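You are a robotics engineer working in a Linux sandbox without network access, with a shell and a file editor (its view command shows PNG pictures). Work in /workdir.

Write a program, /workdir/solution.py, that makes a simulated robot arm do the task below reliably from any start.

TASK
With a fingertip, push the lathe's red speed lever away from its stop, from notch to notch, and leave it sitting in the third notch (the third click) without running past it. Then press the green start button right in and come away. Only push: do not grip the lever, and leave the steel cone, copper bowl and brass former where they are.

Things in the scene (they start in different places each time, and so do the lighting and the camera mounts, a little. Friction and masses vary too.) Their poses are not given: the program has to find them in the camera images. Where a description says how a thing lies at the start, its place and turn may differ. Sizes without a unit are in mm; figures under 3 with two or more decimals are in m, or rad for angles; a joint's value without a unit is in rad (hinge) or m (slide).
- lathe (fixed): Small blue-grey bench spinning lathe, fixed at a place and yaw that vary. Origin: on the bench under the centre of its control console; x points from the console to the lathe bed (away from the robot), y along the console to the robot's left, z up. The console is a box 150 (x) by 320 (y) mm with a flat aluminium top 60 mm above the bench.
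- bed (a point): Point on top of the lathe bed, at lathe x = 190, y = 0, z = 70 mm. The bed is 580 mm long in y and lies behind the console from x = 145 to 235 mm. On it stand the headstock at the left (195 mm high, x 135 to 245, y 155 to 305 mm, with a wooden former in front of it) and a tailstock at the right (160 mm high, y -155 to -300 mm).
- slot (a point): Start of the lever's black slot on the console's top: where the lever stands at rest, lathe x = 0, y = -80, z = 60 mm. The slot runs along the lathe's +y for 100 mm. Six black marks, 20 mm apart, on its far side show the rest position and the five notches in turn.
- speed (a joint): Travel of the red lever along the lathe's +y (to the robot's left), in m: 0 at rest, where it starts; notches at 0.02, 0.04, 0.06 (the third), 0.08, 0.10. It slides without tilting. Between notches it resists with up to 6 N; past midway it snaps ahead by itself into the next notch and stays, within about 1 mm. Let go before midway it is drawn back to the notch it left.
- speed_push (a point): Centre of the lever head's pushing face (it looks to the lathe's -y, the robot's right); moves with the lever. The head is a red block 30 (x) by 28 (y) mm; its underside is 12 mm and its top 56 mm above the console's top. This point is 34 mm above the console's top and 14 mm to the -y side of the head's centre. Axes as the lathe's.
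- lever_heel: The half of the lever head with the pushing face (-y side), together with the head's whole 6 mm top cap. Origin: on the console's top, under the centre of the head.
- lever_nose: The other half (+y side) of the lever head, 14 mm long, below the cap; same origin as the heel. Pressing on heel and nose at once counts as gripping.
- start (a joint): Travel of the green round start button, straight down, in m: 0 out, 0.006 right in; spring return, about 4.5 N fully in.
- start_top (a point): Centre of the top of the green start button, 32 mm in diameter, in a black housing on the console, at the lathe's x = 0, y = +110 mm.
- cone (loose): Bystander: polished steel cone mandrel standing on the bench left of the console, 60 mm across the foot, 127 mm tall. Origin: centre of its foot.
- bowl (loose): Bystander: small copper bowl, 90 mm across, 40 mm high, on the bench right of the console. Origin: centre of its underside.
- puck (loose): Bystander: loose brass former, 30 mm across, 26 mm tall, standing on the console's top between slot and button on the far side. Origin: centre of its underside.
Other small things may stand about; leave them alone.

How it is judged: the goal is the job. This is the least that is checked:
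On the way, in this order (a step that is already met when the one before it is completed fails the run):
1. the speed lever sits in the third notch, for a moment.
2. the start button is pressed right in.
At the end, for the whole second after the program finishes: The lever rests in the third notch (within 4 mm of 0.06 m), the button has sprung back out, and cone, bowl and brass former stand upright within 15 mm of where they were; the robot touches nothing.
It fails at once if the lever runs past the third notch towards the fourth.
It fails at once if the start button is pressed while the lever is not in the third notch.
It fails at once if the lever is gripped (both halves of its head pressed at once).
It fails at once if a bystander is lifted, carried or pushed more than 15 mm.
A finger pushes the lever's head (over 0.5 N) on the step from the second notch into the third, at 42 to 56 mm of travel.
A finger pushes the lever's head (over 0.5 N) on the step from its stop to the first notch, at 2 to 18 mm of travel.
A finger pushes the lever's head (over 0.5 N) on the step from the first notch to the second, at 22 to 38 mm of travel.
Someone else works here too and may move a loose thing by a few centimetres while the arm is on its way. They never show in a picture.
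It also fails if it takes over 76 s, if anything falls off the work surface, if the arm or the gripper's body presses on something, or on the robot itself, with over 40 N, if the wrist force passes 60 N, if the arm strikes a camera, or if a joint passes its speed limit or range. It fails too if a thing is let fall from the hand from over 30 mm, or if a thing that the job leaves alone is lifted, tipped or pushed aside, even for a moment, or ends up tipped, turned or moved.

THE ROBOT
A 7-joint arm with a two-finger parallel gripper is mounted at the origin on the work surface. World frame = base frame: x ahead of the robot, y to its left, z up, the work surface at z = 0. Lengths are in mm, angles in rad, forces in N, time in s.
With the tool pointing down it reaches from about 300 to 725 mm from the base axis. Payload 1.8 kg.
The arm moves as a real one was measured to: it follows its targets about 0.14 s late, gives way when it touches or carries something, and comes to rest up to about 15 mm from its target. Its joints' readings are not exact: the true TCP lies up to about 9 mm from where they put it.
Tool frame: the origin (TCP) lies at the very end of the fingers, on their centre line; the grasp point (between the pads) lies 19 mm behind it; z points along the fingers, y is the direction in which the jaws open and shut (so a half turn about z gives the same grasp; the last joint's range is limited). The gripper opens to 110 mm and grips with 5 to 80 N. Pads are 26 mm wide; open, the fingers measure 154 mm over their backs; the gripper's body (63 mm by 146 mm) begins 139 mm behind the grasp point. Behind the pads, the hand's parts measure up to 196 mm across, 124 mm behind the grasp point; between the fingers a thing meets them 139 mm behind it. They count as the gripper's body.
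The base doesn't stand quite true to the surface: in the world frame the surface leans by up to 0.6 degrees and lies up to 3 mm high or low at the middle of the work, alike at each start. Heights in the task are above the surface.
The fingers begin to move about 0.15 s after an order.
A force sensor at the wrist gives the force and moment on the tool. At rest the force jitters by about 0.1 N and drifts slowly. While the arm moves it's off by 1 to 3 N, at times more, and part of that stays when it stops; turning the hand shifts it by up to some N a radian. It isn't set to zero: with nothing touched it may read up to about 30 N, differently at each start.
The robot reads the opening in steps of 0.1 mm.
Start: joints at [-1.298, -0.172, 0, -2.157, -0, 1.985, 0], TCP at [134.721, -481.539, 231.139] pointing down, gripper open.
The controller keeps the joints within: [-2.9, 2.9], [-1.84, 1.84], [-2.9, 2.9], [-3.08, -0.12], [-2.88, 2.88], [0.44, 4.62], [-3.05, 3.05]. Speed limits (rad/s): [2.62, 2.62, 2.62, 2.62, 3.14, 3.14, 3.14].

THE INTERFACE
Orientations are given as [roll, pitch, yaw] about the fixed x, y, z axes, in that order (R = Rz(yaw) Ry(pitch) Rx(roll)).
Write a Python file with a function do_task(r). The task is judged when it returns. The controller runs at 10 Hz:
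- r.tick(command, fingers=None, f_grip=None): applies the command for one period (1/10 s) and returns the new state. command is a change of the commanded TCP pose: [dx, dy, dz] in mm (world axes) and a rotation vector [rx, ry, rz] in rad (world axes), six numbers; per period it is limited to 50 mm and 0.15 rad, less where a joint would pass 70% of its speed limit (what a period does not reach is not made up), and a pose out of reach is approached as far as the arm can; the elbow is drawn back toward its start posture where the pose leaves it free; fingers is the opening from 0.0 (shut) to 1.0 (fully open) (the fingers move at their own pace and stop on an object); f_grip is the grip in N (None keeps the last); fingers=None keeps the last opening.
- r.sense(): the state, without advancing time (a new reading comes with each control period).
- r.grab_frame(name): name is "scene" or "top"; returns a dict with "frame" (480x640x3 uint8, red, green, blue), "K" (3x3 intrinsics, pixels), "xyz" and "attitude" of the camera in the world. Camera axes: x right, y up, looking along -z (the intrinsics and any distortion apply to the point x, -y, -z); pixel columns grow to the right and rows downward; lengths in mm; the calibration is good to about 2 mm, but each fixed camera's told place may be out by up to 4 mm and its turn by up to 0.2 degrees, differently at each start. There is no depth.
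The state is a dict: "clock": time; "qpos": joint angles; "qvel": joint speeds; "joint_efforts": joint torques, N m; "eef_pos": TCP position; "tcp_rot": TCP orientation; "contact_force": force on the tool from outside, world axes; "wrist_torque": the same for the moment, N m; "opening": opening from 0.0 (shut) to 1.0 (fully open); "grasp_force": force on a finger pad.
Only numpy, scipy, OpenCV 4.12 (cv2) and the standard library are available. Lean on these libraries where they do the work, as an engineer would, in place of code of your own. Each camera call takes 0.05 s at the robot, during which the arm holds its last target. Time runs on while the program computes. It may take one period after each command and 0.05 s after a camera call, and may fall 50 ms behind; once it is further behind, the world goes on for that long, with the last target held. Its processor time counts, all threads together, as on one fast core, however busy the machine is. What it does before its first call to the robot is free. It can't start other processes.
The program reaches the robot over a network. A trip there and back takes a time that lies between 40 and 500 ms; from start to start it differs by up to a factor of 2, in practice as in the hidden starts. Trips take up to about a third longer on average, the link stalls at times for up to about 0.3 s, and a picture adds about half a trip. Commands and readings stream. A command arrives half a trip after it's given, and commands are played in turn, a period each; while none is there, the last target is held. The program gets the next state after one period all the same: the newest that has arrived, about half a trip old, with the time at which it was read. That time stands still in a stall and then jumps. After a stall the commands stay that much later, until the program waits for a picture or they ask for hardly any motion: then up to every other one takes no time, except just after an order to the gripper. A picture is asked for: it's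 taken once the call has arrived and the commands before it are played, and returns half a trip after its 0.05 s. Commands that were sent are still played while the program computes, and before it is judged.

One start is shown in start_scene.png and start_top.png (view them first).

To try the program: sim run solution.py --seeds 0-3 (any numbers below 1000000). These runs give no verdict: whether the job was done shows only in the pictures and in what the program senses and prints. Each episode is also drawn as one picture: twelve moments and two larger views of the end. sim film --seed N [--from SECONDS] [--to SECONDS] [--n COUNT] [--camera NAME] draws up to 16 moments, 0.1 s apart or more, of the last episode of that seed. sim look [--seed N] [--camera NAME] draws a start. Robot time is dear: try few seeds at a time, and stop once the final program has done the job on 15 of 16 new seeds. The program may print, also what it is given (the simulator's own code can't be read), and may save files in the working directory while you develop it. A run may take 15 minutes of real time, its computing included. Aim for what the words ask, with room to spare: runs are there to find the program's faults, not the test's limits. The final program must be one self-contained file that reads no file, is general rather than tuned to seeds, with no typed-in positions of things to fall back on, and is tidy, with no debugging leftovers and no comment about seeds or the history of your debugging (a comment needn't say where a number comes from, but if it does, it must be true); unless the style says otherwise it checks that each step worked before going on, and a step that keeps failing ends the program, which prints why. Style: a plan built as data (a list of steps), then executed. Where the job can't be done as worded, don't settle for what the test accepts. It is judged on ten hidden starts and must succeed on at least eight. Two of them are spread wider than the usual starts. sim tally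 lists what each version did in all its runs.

View /workdir/start_scene.png

View /workdir/start_top.png

```bash
cd /workdir; ls -la; sim --help; sim run --help; sim look --help; sim film --help; python3 -c "import cv2,scipy,numpy;print(cv2.__version__,scipy.__version__,numpy.__version__)"; nproc
```

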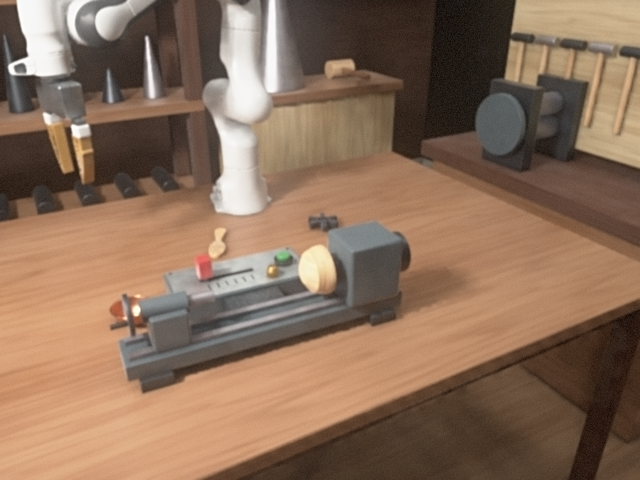

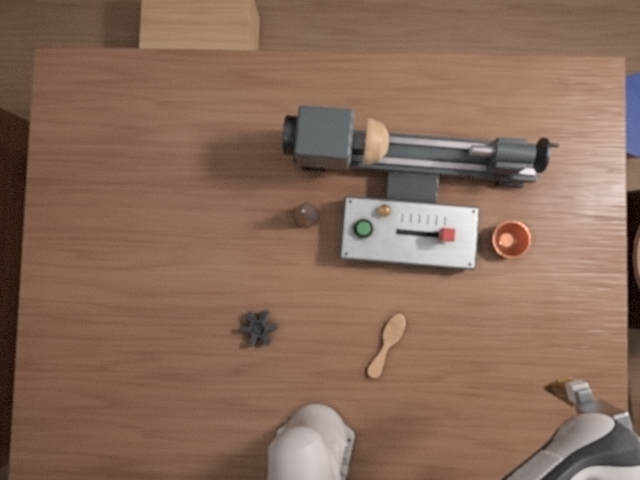

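```text
total 796
drwxr-xr-x  3 agent agent   4096 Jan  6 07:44 .
drwxr-xr-x 23 root  root    4096 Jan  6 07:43 ..
drwxr-xr-x  2 agent agent   4096 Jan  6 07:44 pics
-rw-r--r--  1 agent agent 414588 Jan  1  1970 start_scene.png
-rw-r--r--  1 agent agent 382823 Jan  1  1970 start_top.png
usage: sim [-h] {run,look,film,tally} ...

positional arguments:
  {run,look,film,tally}

options:
  -h, --help            show this help message and exit
usage: sim run [-h] [--seeds SEEDS] [--film] program

positional arguments:
  program

options:
  -h, --help     show this help message and exit
  --seeds SEEDS
  --film
usage: sim look [-h] [--seed SEED] [--camera CAMERA]

options:
  -h, --help       show this help message and exit
  --seed SEED
  --camera CAMERA
usage: sim film [-h] [--seed SEED] [--from START] [--to STOP] [--n N]
                [--camera CAMERA]

options:
  -h, --help       show this help message and exit
  --seed SEED
  --from START
  --to STOP
  --n N
  --camera CAMERA
4.12.0 1.16.1 2.3.5
4
```

```bash
cd /workdir; mkdir -p data; cat > grab.py <<'E'
import numpy as np, pickle, time, os
def do_task(r):
    s=r.sense(); print(s)
    out={}
    for n in ("top","scene"):
        f=r.grab_frame(n); out[n]=f
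        print(n,{k:v for k,v in f.items() if k!='frame'}, r.sense()['clock'])
    out['top2']=r.grab_frame('top')
    k=len(os.listdir('/workdir/data'))
    pickle.dump(out,open(f'/workdir/data/g{k}_{os.getpid()}.pkl','wb'))
E
sim run grab.py --seeds 0-5; ls data pics
```

```text
seed 0: ran (1.79 s)
  peaks (forces smoothed over 0.04 s; joint_speed as a share of its limit): {'wrist_N': 0.04, 'joint_speed': 0.0}
  printed:
    {'clock': 0.0, 'qpos': array([-1.29800448e+00, -1.72520646e-01,  3.11785839e-05, -2.15730766e+00,
            1.02746717e-08,  1.98512792e+00,  8.37858455e-06]), 'qvel': array([-3.76378302e-03, -1.44789068e-03, -3.12367880e-03, -9.31756029e-06,
            1.83283474e-03,  5.35055791e-03,  2.81525751e-04]), 'joint_efforts': array([-2.21177018e-01, -2.69907070e+01, -4.03050918e-01,  2.50810745e+01,
            7.09961601e-01,  2.62910600e+00, -2.10399786e-02]), 'eef_pos': array([ 134.69659041, -481.40636544,  231.26196894]), 'tcp_rot': array([ 3.14158731e+00, -3.40906737e-04, -1.29798214e+00]), 'contact_force': array([ 2.40748389,  4.57538373, -7.66046312]), 'wrist_torque': array([ 0.15215606, -0.0104479 ,  0.04021715]), 'grasp_force': 0.0, 'opening': 1.0004343891402716}
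    top {'K': array([[496.06715306,   0.        , 325.8077363 ],
           [  0.        , 496.06715306, 228.9223437 ],
           [  0.        ,   0.        ,   1.        ]]), 'xyz': array([ 389.53295661,  -30.62391187, 1234.12754417]), 'attitude': array([ 1.03351465e-01,  8.48833414e-04, -1.55828675e+00])} 0.1333
    scene {'K': array([[558.60863666,   0.        , 311.64124106],
           [  0.        , 558.60863666, 247.21030843],
           [  0.        ,   0.        ,   1.        ]]), 'xyz': array([1557.71156138, -603.08018992,  721.83853883]), 'attitude': array([ 1.07901751, -0.01005506,  1.08082519])} 0.2833
seed 1: ran (1.76 s)
  peaks (forces smoothed over 0.04 s; joint_speed as a share of its limit): {'wrist_N': 0.04, 'joint_speed': 0.0}
  printed:
    {'clock': 0.0, 'qpos': array([-1.29799911e+00, -1.72515722e-01,  2.36860562e-05, -2.15731300e+00,
            1.52795997e-06,  1.98514213e+00, -2.24069448e-06]), 'qvel': array([-3.22503246e-03, -7.96571566e-05,  3.90536859e-03,  3.17790432e-03,
            2.29530185e-03,  2.55402191e-03,  1.33703629e-03]), 'joint_efforts': array([-2.20596099e-01, -2.69863844e+01, -4.00972892e-01,  2.50862200e+01,
            7.13812108e-01,  2.63076618e+00, -2.11076587e-02]), 'eef_pos': array([ 134.6967466 , -481.40856842,  231.25823106]), 'tcp_rot': array([ 3.14158999e+00, -3.44845955e-04, -1.29797415e+00]), 'contact_force': array([ 0.66703927, -4.39877974, -1.9763505 ]), 'wrist_torque': array([ 0.01197247, -0.00998356,  0.01430969]), 'grasp_force': 0.0, 'opening': 1.0004343891402716}
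    top {'K': array([[496.06715306,   0.        , 325.8077363 ],
           [  0.        , 496.06715306, 228.9223437 ],
           [  0.        ,   0.        ,   1.        ]]), 'xyz': array([ 391.50025123,  -10.69393092, 1217.62952244]), 'attitude': array([ 0.10615987, -0.02630834, -1.55680348])} 0.1167
    scene {'K': array([[558.60863666,   0.        , 311.64124106],
           [  0.        , 558.60863666, 247.21030843],
           [  0.        ,   0.        ,   1.        ]]), 'xyz': array([1540.97855521, -582.91756293,  724.06706255]), 'attitude': array([1.05482855, 0.01339945, 1.06917308])} 0.2667
seed 2: ran (1.95 s)
  peaks (forces smoothed over 0.04 s; joint_speed as a share of its limit): {'wrist_N': 0.04, 'joint_speed': 0.0}
  printed:
    {'clock': 0.0, 'qpos': array([-1.29799188e+00, -1.72515538e-01,  2.71414765e-05, -2.15730816e+00,
           -4.31726842e-06,  1.98514644e+00,  1.33980261e-06]), 'qvel': array([ 0.00221709,  0.0013903 ,  0.00213542, -0.00269523,  0.0018405 ,
            0.00067416,  0.00019818]), 'joint_efforts': array([-2.21254999e-01, -2.69903520e+01, -4.07433343e-01,  2.50810273e+01,
            7.11145820e-01,  2.62939937e+00, -2.57155416e-02]), 'eef_pos': array([ 134.7011707 , -481.41102005,  231.26081086]), 'tcp_rot': array([ 3.14158404e+00, -3.53819098e-04, -1.29796474e+00]), 'contact_force': array([-0.18046446, -1.64584344, -6.58383124]), 'wrist_torque': array([ 0.03185377, -0.09732621,  0.02250058]), 'grasp_force': 0.0, 'opening': 1.0004343891402716}
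    top {'K': array([[496.06715306,   0.        , 325.8077363 ],
           [  0.        , 496.06715306, 228.9223437 ],
           [  0.        ,   0.        ,   1.        ]]), 'xyz': array([ 387.57412905,  -38.39559251, 1216.59414022]), 'attitude': array([ 0.0988463 ,  0.03076166, -1.5678774 ])} 0.1583
    scene {'K': array([[558.60863666,   0.        , 311.64124106],
           [  0.        , 558.60863666, 247.21030843],
           [  0.        ,   0.        ,   1.        ]]), 'xyz': array([1530.90275177, -578.45166217,  718.14288548]), 'attitude': array([ 1.08320819, -0.01891318,  1.07449007])} 0.3833
seed 3: ran (1.86 s)
  peaks (forces smoothed over 0.04 s; joint_speed as a share of its limit): {'wrist_N': 0.04, 'joint_speed': 0.0}
  printed:
    {'clock': 0.0, 'qpos': array([-1.29799709e+00, -1.72516505e-01,  2.17753845e-05, -2.15730877e+00,
            8.75887056e-06,  1.98513930e+00,  3.03392712e-06]), 'qvel': array([ 2.93969911e-04,  2.11743049e-03, -7.99525114e-04, -1.83743045e-03,
            5.55611446e-05, -2.48419639e-03, -2.82267661e-04]), 'joint_efforts': array([-2.16866445e-01, -2.69885061e+01, -4.05176567e-01,  2.50770797e+01,
            7.11033441e-01,  2.63190831e+00, -2.02055159e-02]), 'eef_pos': array([ 134.69906227, -481.40885873,  231.26037611]), 'tcp_rot': array([-3.14158837e+00, -3.47034135e-04, -1.29798219e+00]), 'contact_force': array([2.17083522, 0.01998729, 0.2588173 ]), 'wrist_torque': array([-0.00351123, -0.03039942,  0.01402364]), 'grasp_force': 0.0, 'opening': 1.0004343891402716}
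    top {'K': array([[496.06715306,   0.        , 325.8077363 ],
           [  0.        , 496.06715306, 228.9223437 ],
           [  0.        ,   0.        ,   1.        ]]), 'xyz': array([ 416.44016787,  -42.05345533, 1250.15972695]), 'attitude': array([ 0.06279621,  0.00683933, -1.55588534])} 0.1417
    scene {'K': array([[558.60863666,   0.        , 311.64124106],
           [  0.        , 558.60863666, 247.21030843],
           [  0.        ,   0.        ,   1.        ]]), 'xyz': array([1547.25432268, -579.11377385,  718.81192469]), 'attitude': array([ 1.08589127e+00, -1.04721709e-03,  1.08736769e+00])} 0.325
seed 4: ran (1.82 s)
  peaks (forces smoothed over 0.04 s; joint_speed as a share of its limit): {'wrist_N': 0.04, 'joint_speed': 0.0}
  printed:
    {'clock': 0.0, 'qpos': array([-1.29799784e+00, -1.72515496e-01,  2.56243540e-05, -2.15730446e+00,
            2.64867592e-06,  1.98513893e+00, -8.62485589e-06]), 'qvel': array([-0.00114477, -0.00155812, -0.00176386,  0.00085958,  0.00146857,
           -0.00098053, -0.00029182]), 'joint_efforts': array([-2.19703763e-01, -2.69938503e+01, -4.06756181e-01,  2.50818200e+01,
            7.09067042e-01,  2.63508997e+00, -2.67626881e-02]), 'eef_pos': array([ 134.69922599, -481.41048494,  231.26187652]), 'tcp_rot': array([ 3.14159068e+00, -3.49966823e-04, -1.29796504e+00]), 'contact_force': array([-5.43528604, -0.48071882, -1.62907706]), 'wrist_torque': array([-0.02031261,  0.14509662,  0.05269885]), 'grasp_force': 0.0, 'opening': 1.0004343891402716}
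    top {'K': array([[496.06715306,   0.        , 325.8077363 ],
           [  0.        , 496.06715306, 228.9223437 ],
           [  0.        ,   0.        ,   1.        ]]), 'xyz': array([ 407.57884411,  -39.59248314, 1242.40460647]), 'attitude': array([ 0.1020679 ,  0.00333152, -1.59672229])} 0.1333
    scene {'K': array([[558.60863666,   0.        , 311.64124106],
           [  0.        , 558.60863666, 247.21030843],
           [  0.        ,   0.        ,   1.        ]]), 'xyz': array([1571.0272774 , -587.85412749,  711.57574527]), 'attitude': array([ 1.110193  , -0.0201671 ,  1.10808572])} 0.3
seed 5: ran (1.92 s)
  peaks (forces smoothed over 0.04 s; joint_speed as a share of its limit): {'wrist_N': 0.04, 'joint_speed': 0.0}
  printed:
    {'clock': 0.0, 'qpos': array([-1.29799668e+00, -1.72521193e-01,  2.42273695e-05, -2.15731696e+00,
            3.66928130e-06,  1.98513218e+00, -1.02520878e-05]), 'qvel': array([-1.88661705e-03, -3.18787445e-03,  1.04787673e-03, -6.67502801e-05,
            1.67952142e-03, -4.88917964e-03, -2.42788606e-03]), 'joint_efforts': array([-2.17900822e-01, -2.69949002e+01, -4.02794460e-01,  2.50750900e+01,
            7.08287020e-01,  2.62832586e+00, -1.92759955e-02]), 'eef_pos': array([ 134.69750721, -481.40358065,  231.25821813]), 'tcp_rot': array([ 3.14159185e+00, -3.36411873e-04, -1.29796404e+00]), 'contact_force': array([ 1.02544863, -5.37372561, -1.05851943]), 'wrist_torque': array([-0.36311099, -0.03411778, -0.16803668]), 'grasp_force': 0.0, 'opening': 1.0004343891402716}
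    top {'K': array([[496.06715306,   0.        , 325.8077363 ],
           [  0.        , 496.06715306, 228.9223437 ],
           [  0.        ,   0.        ,   1.        ]]), 'xyz': array([ 394.04306179,  -31.00579849, 1249.396363  ]), 'attitude': array([ 0.09305739, -0.00526735, -1.57640183])} 0.15
    scene {'K': array([[558.60863666,   0.        , 311.64124106],
           [  0.        , 558.60863666, 247.21030843],
           [  0.        ,   0.        ,   1.        ]]), 'xyz': array([1568.9510638 , -583.15507625,  719.3510087 ]), 'attitude': array([ 1.09037304, -0.00260361,  1.09052272])} 0.3667
6 run
data:
g0_886.pkl
g1_887.pkl
g2_885.pkl
g3_889.pkl
g4_1417.pkl
g5_1420.pkl

pics:
```

```bash
cd /workdir; cat > m.py <<'E'
import pickle,glob,cv2,numpy as np
fs=sorted(glob.glob('data/g*.pkl'))
D=[pickle.load(open(f,'rb')) for f in fs]
for n in ('top','scene'):
    ims=[d[n]['frame'][...,::-1] for d in D]
    cv2.imwrite(f'm_{n}.png',np.vstack([np.hstack(ims[:3]),np.hstack(ims[3:6])]))
im=cv2.imread('start_top.png')[180:290,280:540]
cv2.imwrite('z.png',cv2.resize(im,None,fx=6,fy=6,interpolation=cv2.INTER_CUBIC))
im=cv2.imread('start_scene.png')[220:330,100:340]
cv2.imwrite('z2.png',cv2.resize(im,None,fx=6,fy=6,interpolation=cv2.INTER_CUBIC))
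E
python3 m.py
```

View /workdir/m_top.png

View /workdir/m_scene.png

View /workdir/z.png

View /workdir/z2.png

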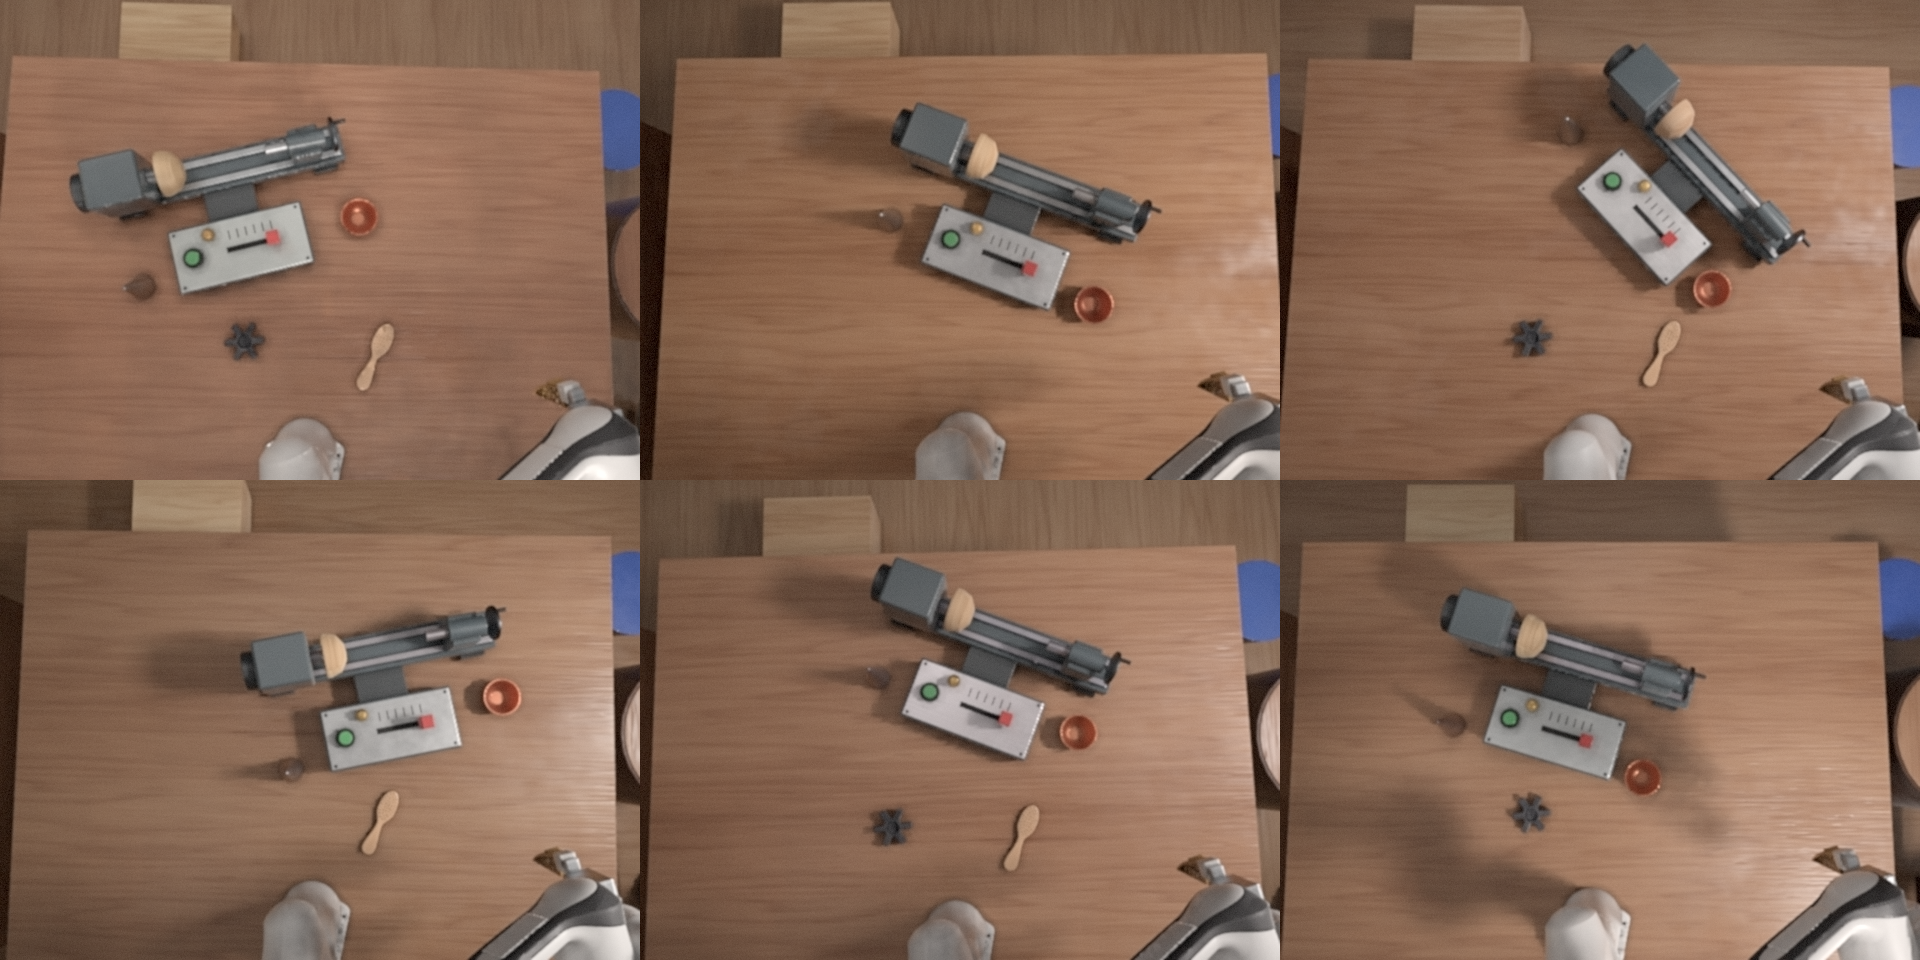

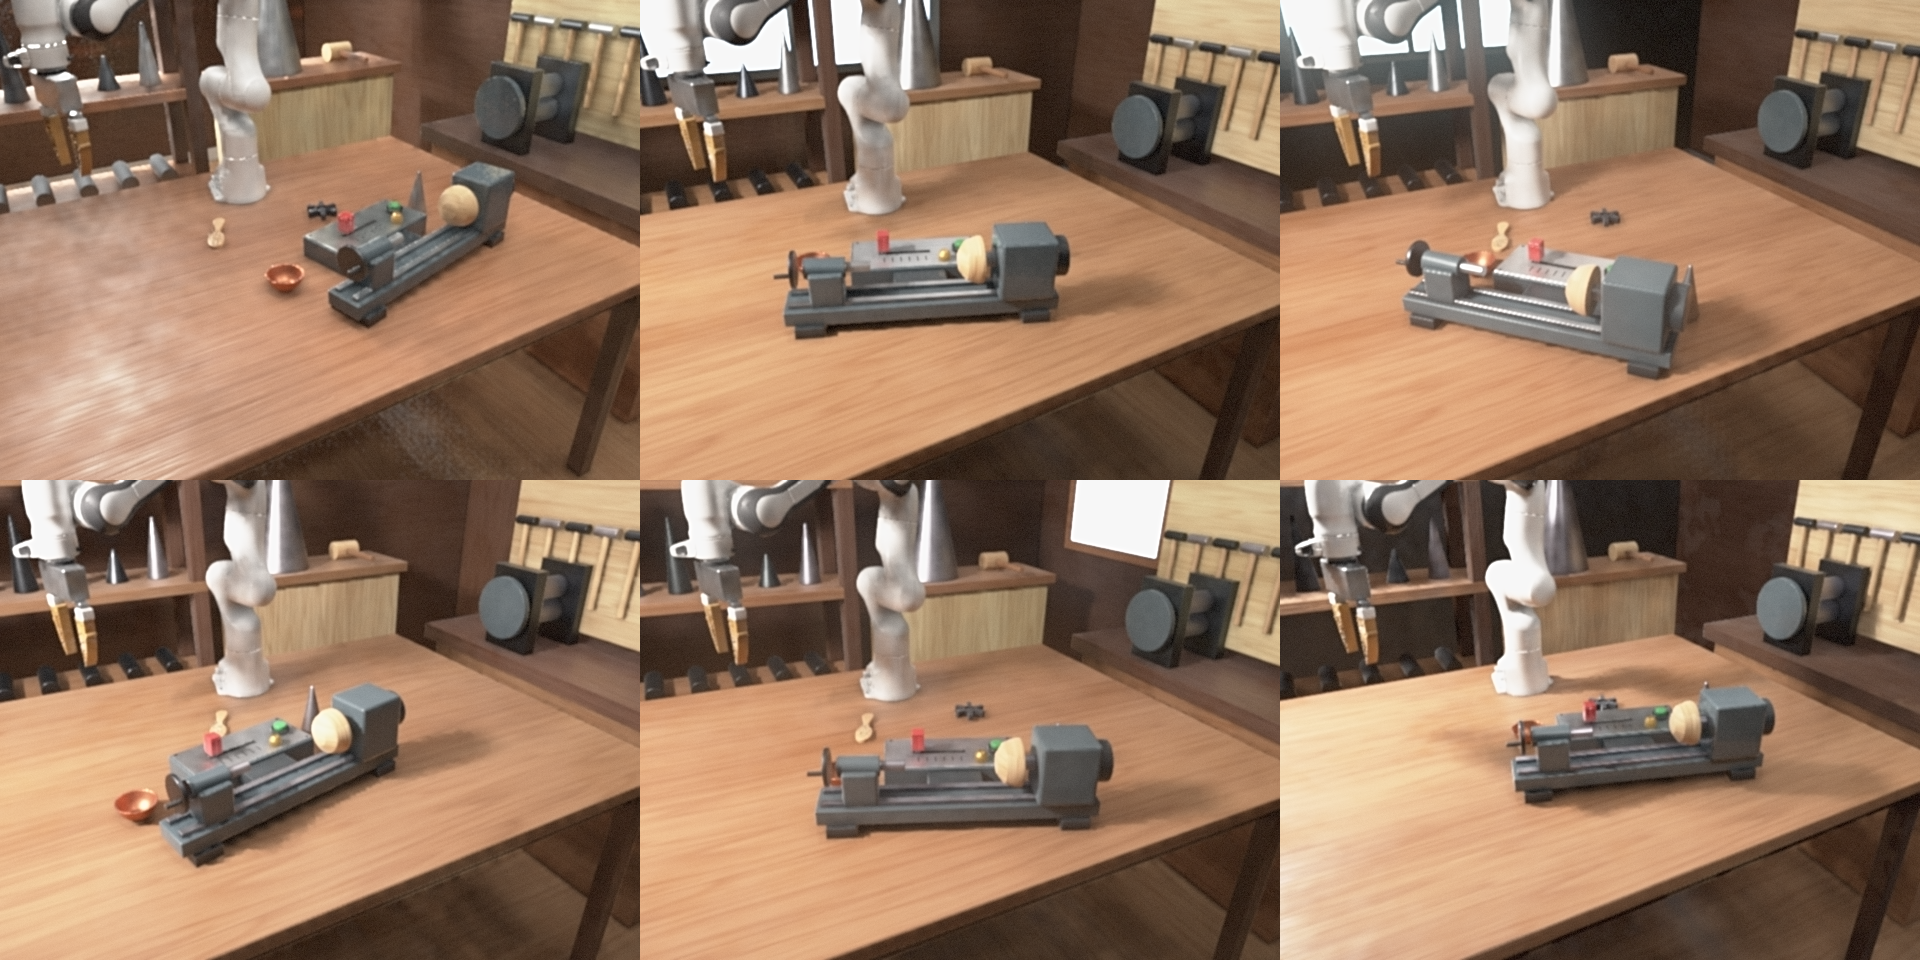

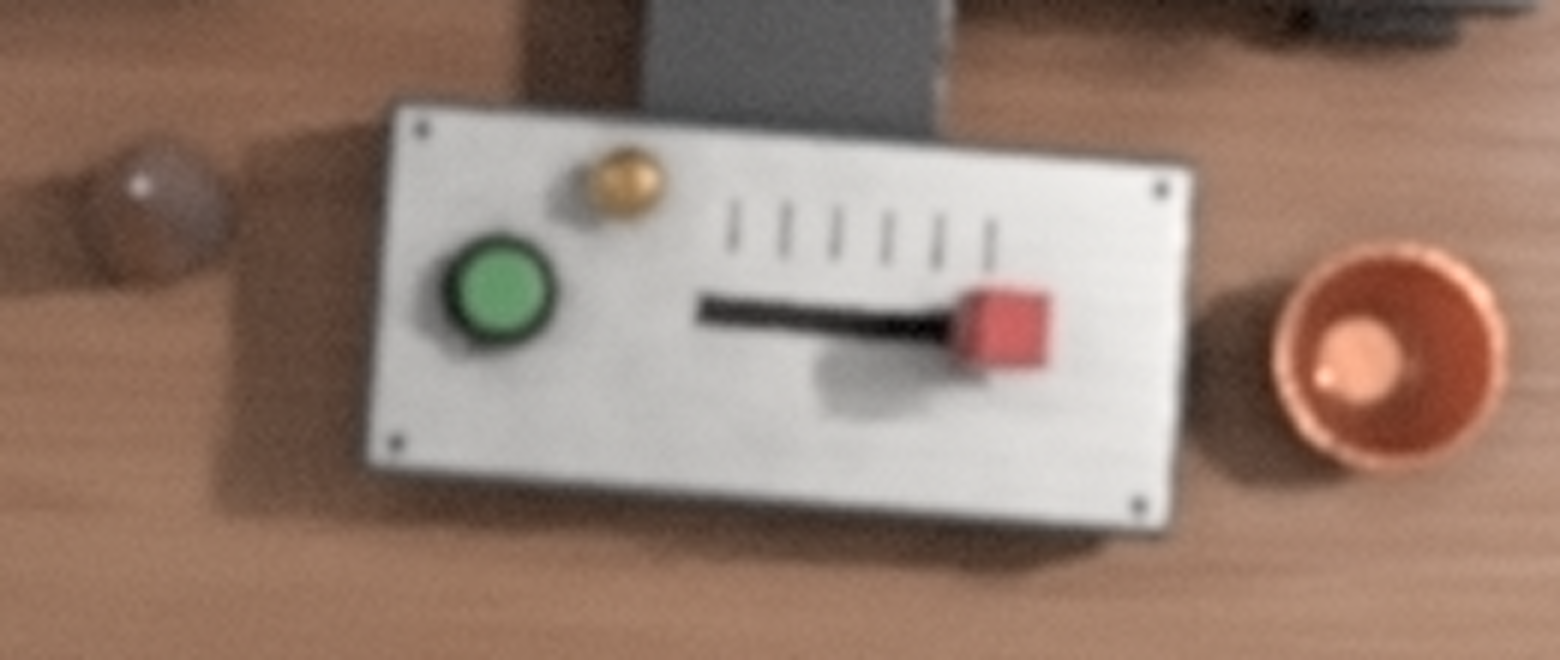

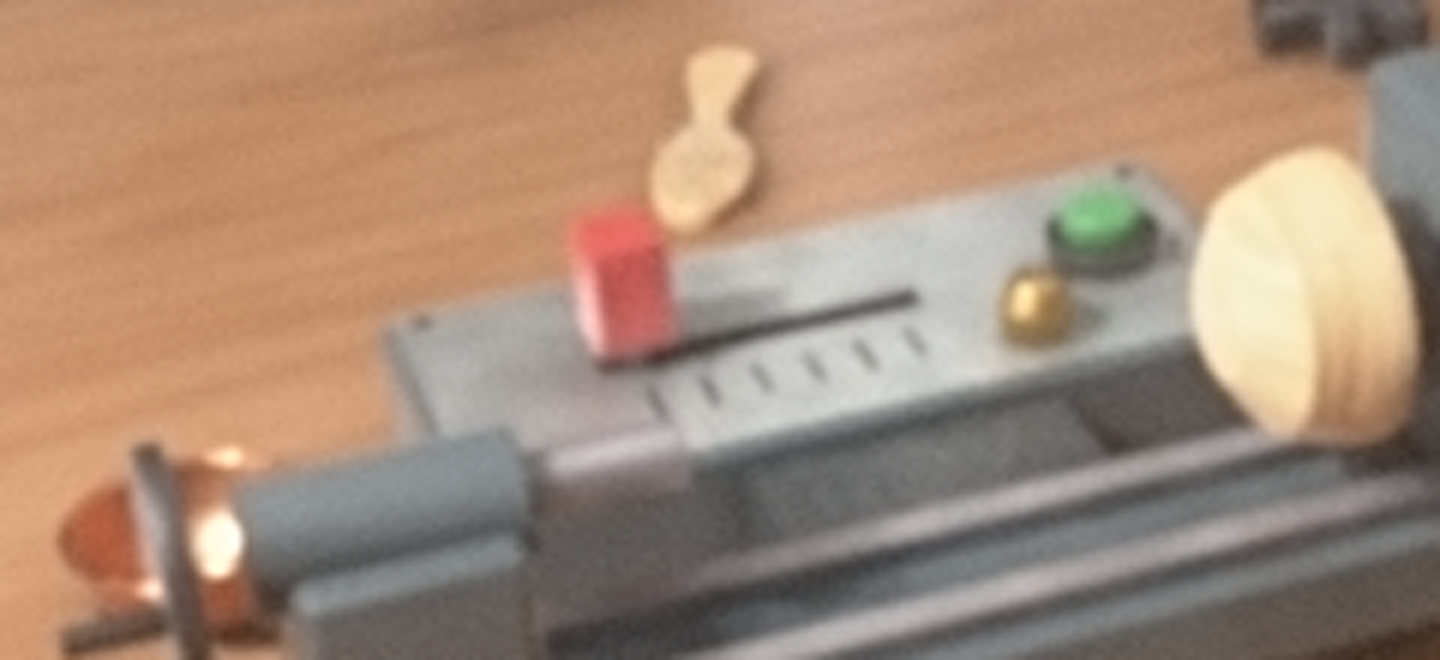

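```bash
cd /workdir; cat > v.py <<'E'
import pickle,glob,cv2,numpy as np
from scipy.spatial.transform import Rotation as Rot
class Cam:
    def __init__(s,f):
        s.im=f['frame'];s.K=f['K'];s.c=np.array(f['xyz']);s.R=Rot.from_euler('xyz',f['attitude']).as_matrix()@np.diag([1,-1,-1])
    def proj(s,P):
        q=(np.asarray(P)-s.c)@s.R@s.K.T
        return q[...,:2]/q[...,2:]
    def ray(s,uv): return s.R@np.linalg.solve(s.K,[uv[0],uv[1],1])
    def at(s,uv,z):
        d=s.ray(uv);return s.c+d*(z-s.c[2])/d[2]
def blobs(m):
    n,l,st,c=cv2.connectedComponentsWithStats(m.astype(np.uint8))
    return [(c[i],st[i,4]) for i in range(1,n) if st[i,4]>15]
if __name__=='__main__':
  fs=sorted(glob.glob('data/g*.pkl'))
  out=[]
  for f in fs:
    d=pickle.load(open(f,'rb'));c=Cam(d['top']);s=Cam(d['scene'])
    im=c.im.astype(float);R,G,B=im.transpose(2,0,1)
    g=blobs((G-np.maximum(R,B))>15); r=blobs((R>1.55*G)&(B>0.85*G)&(R>90))
    print(f,g,r)
    pg=c.at(max(g,key=lambda b:b[1])[0],78);pr=c.at(max(r,key=lambda b:b[1])[0],105)
    ey=(pg-pr)[:2];print(np.linalg.norm(ey),pg,pr);ey/=np.linalg.norm(ey);ex=np.array([ey[1],-ey[0]])
    o=pg[:2]-110*ey
    print('yaw',np.degrees(np.arctan2(ex[1],ex[0])),o)
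    X,Y=np.meshgrid(np.arange(100,-100,-.5),np.arange(200,-200,-.5),indexing='ij')
    P=np.dstack([o+X[...,None]*ex+Y[...,None]*ey,np.full(X.shape,60.)])
    row=[]
    for cam in (c,s):
        uv=cam.proj(P).astype(np.float32)
        row.append(cv2.remap(cam.im,uv[...,0],uv[...,1],cv2.INTER_CUBIC))
    out.append(np.hstack(row))
    for cam in (c,s):
      for p in (pg,pr):
        u,v=cam.proj(p).round().astype(int);print(cam.im[v,u],end=' ')
    print()
  cv2.imwrite('z.png',np.vstack(out[:4])[...,::-1])
E
python3 v.py; sim look --seed 0 --camera foo
```

View /workdir/z.png

```text
data/g0_886.pkl [(array([192.01595745, 257.65425532]), np.int32(188))] [(array([272.04137931, 237.24827586]), np.int32(145))]
189.1152993867778 [442.36692938 265.31138102  78.        ] [489.66946688  82.20740398 105.        ]
yaw 14.484932078998547 [469.88072198 158.80790119]
[100 147 103] [204  96  93] [136 185 131] [220 107 103] 
data/g1_887.pkl [(array([310.3125    , 238.76136364]), np.int32(176))] [(array([388.97959184, 268.12244898]), np.int32(147))]
189.93935840270518 [477.65041303  32.64157631  78.        ] [ 410.03090346 -144.85366813  105.        ]
yaw -20.855098944700458 [438.48977715 -70.1516365 ]
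[ 95 141  98] [170  73  71] [236 239 190] [196  92  90] 
data/g2_885.pkl [(array([332.06145251, 180.31843575]), np.int32(179))] [(array([388.11510791, 238.70503597]), np.int32(139))]
190.0494414647821 [625.26942331 -41.49782282  78.        ] [ 485.93694187 -170.74661321  105.        ]
yaw -47.15011904015305 [ 544.62423519 -116.30660328]
[ 99 149 105] [192  87  86] [146 150 150] [238 130 124] 
data/g3_889.pkl [(array([345.11675127, 257.5177665 ]), np.int32(197))] [(array([425.80714286, 241.53571429]), np.int32(140))]
188.86028033717926 [423.11116067 -79.48164035  78.        ] [ 462.51961367 -264.18458922  105.        ]
yaw 12.044105296643652 [ 446.06426559 -187.0602394 ]
[108 166 114] [202  99  97] [153 237 165] [196  86  84] 
data/g4_1417.pkl [(array([289.12121212, 211.36969697]), np.int32(165))] [(array([364.81203008, 238.23308271]), np.int32(133))]
188.66982821848862 [570.96621973  46.98156005  78.        ] [ 500.26204625 -127.93906176  105.        ]
yaw -22.008913046534637 [529.74362915 -55.00225252]
[ 96 139 100] [182  84  83] [121 154 102] [195  83  78] 
data/g5_1420.pkl [(array([229.16216216, 237.98918919]), np.int32(185))] [(array([305.11627907, 260.48062016]), np.int32(129))]
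188.6549033969397 [482.96244328 190.91721224  78.        ] [428.06823684  10.42538784 105.        ]
yaw -16.916446673467433 [450.95499158  85.67690136]
[ 89 137  95] [153  68  67] [108 163 116] [192 103 102] 
refused: cameras: scene, top
```

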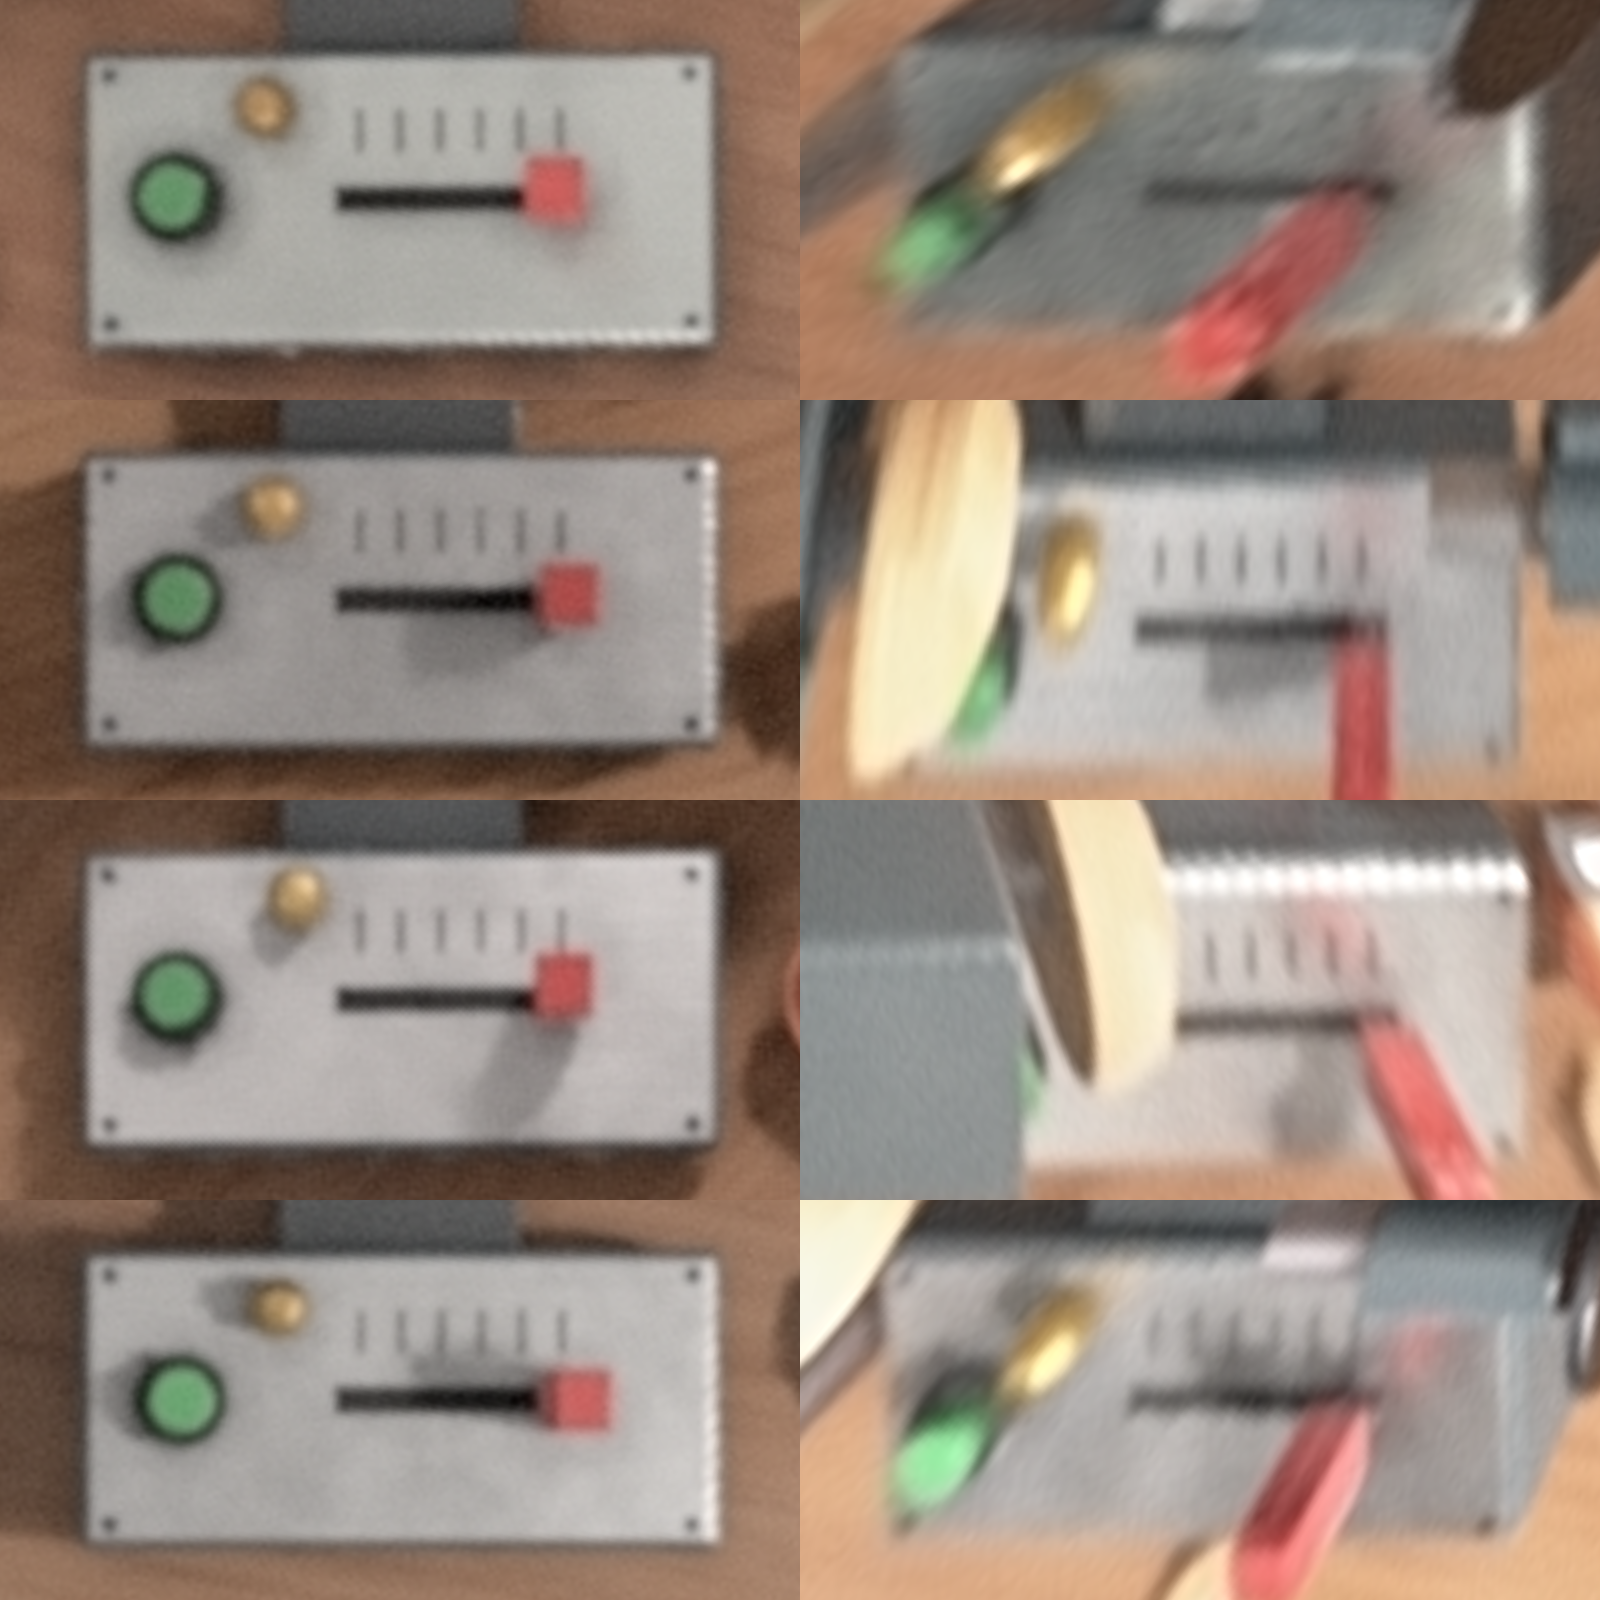

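```bash
cd /workdir; cat > exp1.py <<'E'
import numpy as np, pickle, os, cv2
from scipy.spatial.transform import Rotation as Rot
exec(open('/workdir/v.py').read().split("if __name__")[0])
def do_task(r):
    log=[];pics={}
    s=r.sense(); cp=np.array(s['eef_pos']); cR=Rot.from_euler('xyz',s['tcp_rot'])
    tag=['']
    def tick(d=np.zeros(3),w=np.zeros(3),f=0.0):
        nonlocal cp,cR,s
        s=r.tick(list(d)+list(w),fingers=f,f_grip=40);cp=cp+d;cR=Rot.from_rotvec(w)*cR
        log.append(dict(s,cp=cp.copy(),tag=tag[0]));return s
    def move(p,R=None,v=200):
        R=cR if R is None else R
        d=p-cp;w=(R*cR.inv()).as_rotvec()
        n=int(max(3,np.linalg.norm(d)/v*15,np.linalg.norm(w)/0.8*15))
        u=np.linspace(0,1,n+1);u=3*u**2-2*u**3
        for k in np.diff(u): tick(d*k,w*k)
    def wait(n):
        for _ in range(n): tick()
    def pic(k):
        pics[k]=dict(top=r.grab_frame('top'),scene=r.grab_frame('scene'),s=tick())
    pic('0')
    c=Cam(pics['0']['top']);R,G,B=c.im.astype(float).transpose(2,0,1)
    g=blobs((G-np.maximum(R,B))>15); rr=blobs((R>1.55*G)&(B>0.85*G)&(R>90))
    pg=c.at(max(g,key=lambda b:b[1])[0],78);pr=c.at(max(rr,key=lambda b:b[1])[0],105)
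    ey=(pg-pr);ey[2]=0;ey/=np.linalg.norm(ey);ex=np.array([ey[1],-ey[0],0]);o=pg-110*ey;o[2]=0;ez=np.array([0,0,1.])
    yaw=np.arctan2(ex[1],ex[0]);W=lambda x,y,z:o+x*ex+y*ey+z*ez
    Rd=Rot.from_euler('xyz',[np.pi,0,yaw])
    move(np.array([380,-250,330.]),Rot.from_euler('xyz',[np.pi,0,-.5]))
    Rh=Rot.from_euler('y',-1.45)*Rot.from_euler('xyz',[np.pi,0,0])
    move(np.array([650,-50,720.]),Rh);wait(8);pic('a')
    move(cp,Rh*Rot.from_euler('z',np.pi/2));wait(8);pic('b')
    move(cp,Rh)
    move(W(0,-130,250),Rd)
    tag[0]='down';move(W(0,-130,85));wait(15);pic('c')
    tag[0]='touch';wait(3);f0=s['contact_force']
    for i in range(80):
        tick(-0.7*ez)
        if (s['contact_force']-f0)[2]>8:break
    wait(10);pic('d')
    tag[0]='up';move(W(0,-130,92));wait(15)
    tag[0]='push'
    for i in range(110):
        tick(0.8*ey)
    tag[0]='hold';wait(10);pic('e')
    tag[0]='back';move(cp-15*ey);wait(5);move(cp+60*ez);move(W(0,110,150));move(W(0,110,105));wait(10);pic('f')
    tag[0]='press';wait(3);f0=s['contact_force']
    for i in range(80):
        tick(-0.7*ez)
        if (s['contact_force']-f0)[2]>14:break
    wait(10);pic('g');tag[0]='end';move(cp+100*ez);wait(5);pic('h')
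    pickle.dump(dict(log=log,pics=pics,o=o,ex=ex,ey=ey),open(f'/workdir/data/e1_{int(o[0])}.pkl','wb'))
    print(o,yaw,s['clock'])
E
sim run exp1.py --seeds 0-1; ls data pics
```

```text
seed 0: ran (58.68 s)
  peaks (forces smoothed over 0.04 s; joint_speed as a share of its limit): {'wrist_N': 15.38, 'joint_speed': 0.21}
  printed:
    [ 544.62423519 -116.30660328    0.        ] -0.8229248199579392 57.3
seed 1: ran (57.65 s)
  peaks (forces smoothed over 0.04 s; joint_speed as a share of its limit): {'wrist_N': 15.67, 'joint_speed': 0.21}
  printed:
    [469.88072198 158.80790119   0.        ] 0.25280975670627204 56.2833
seed 0 drawn, picture: /workdir/pics/film_8_0.png
seed 1 drawn, picture: /workdir/pics/film_8_1.png
2 run
data:
e1_469.pkl
e1_544.pkl
g0_886.pkl
g1_887.pkl
g2_885.pkl
g3_889.pkl
g4_1417.pkl
g5_1420.pkl

pics:
film_8_0.png
film_8_1.png
```

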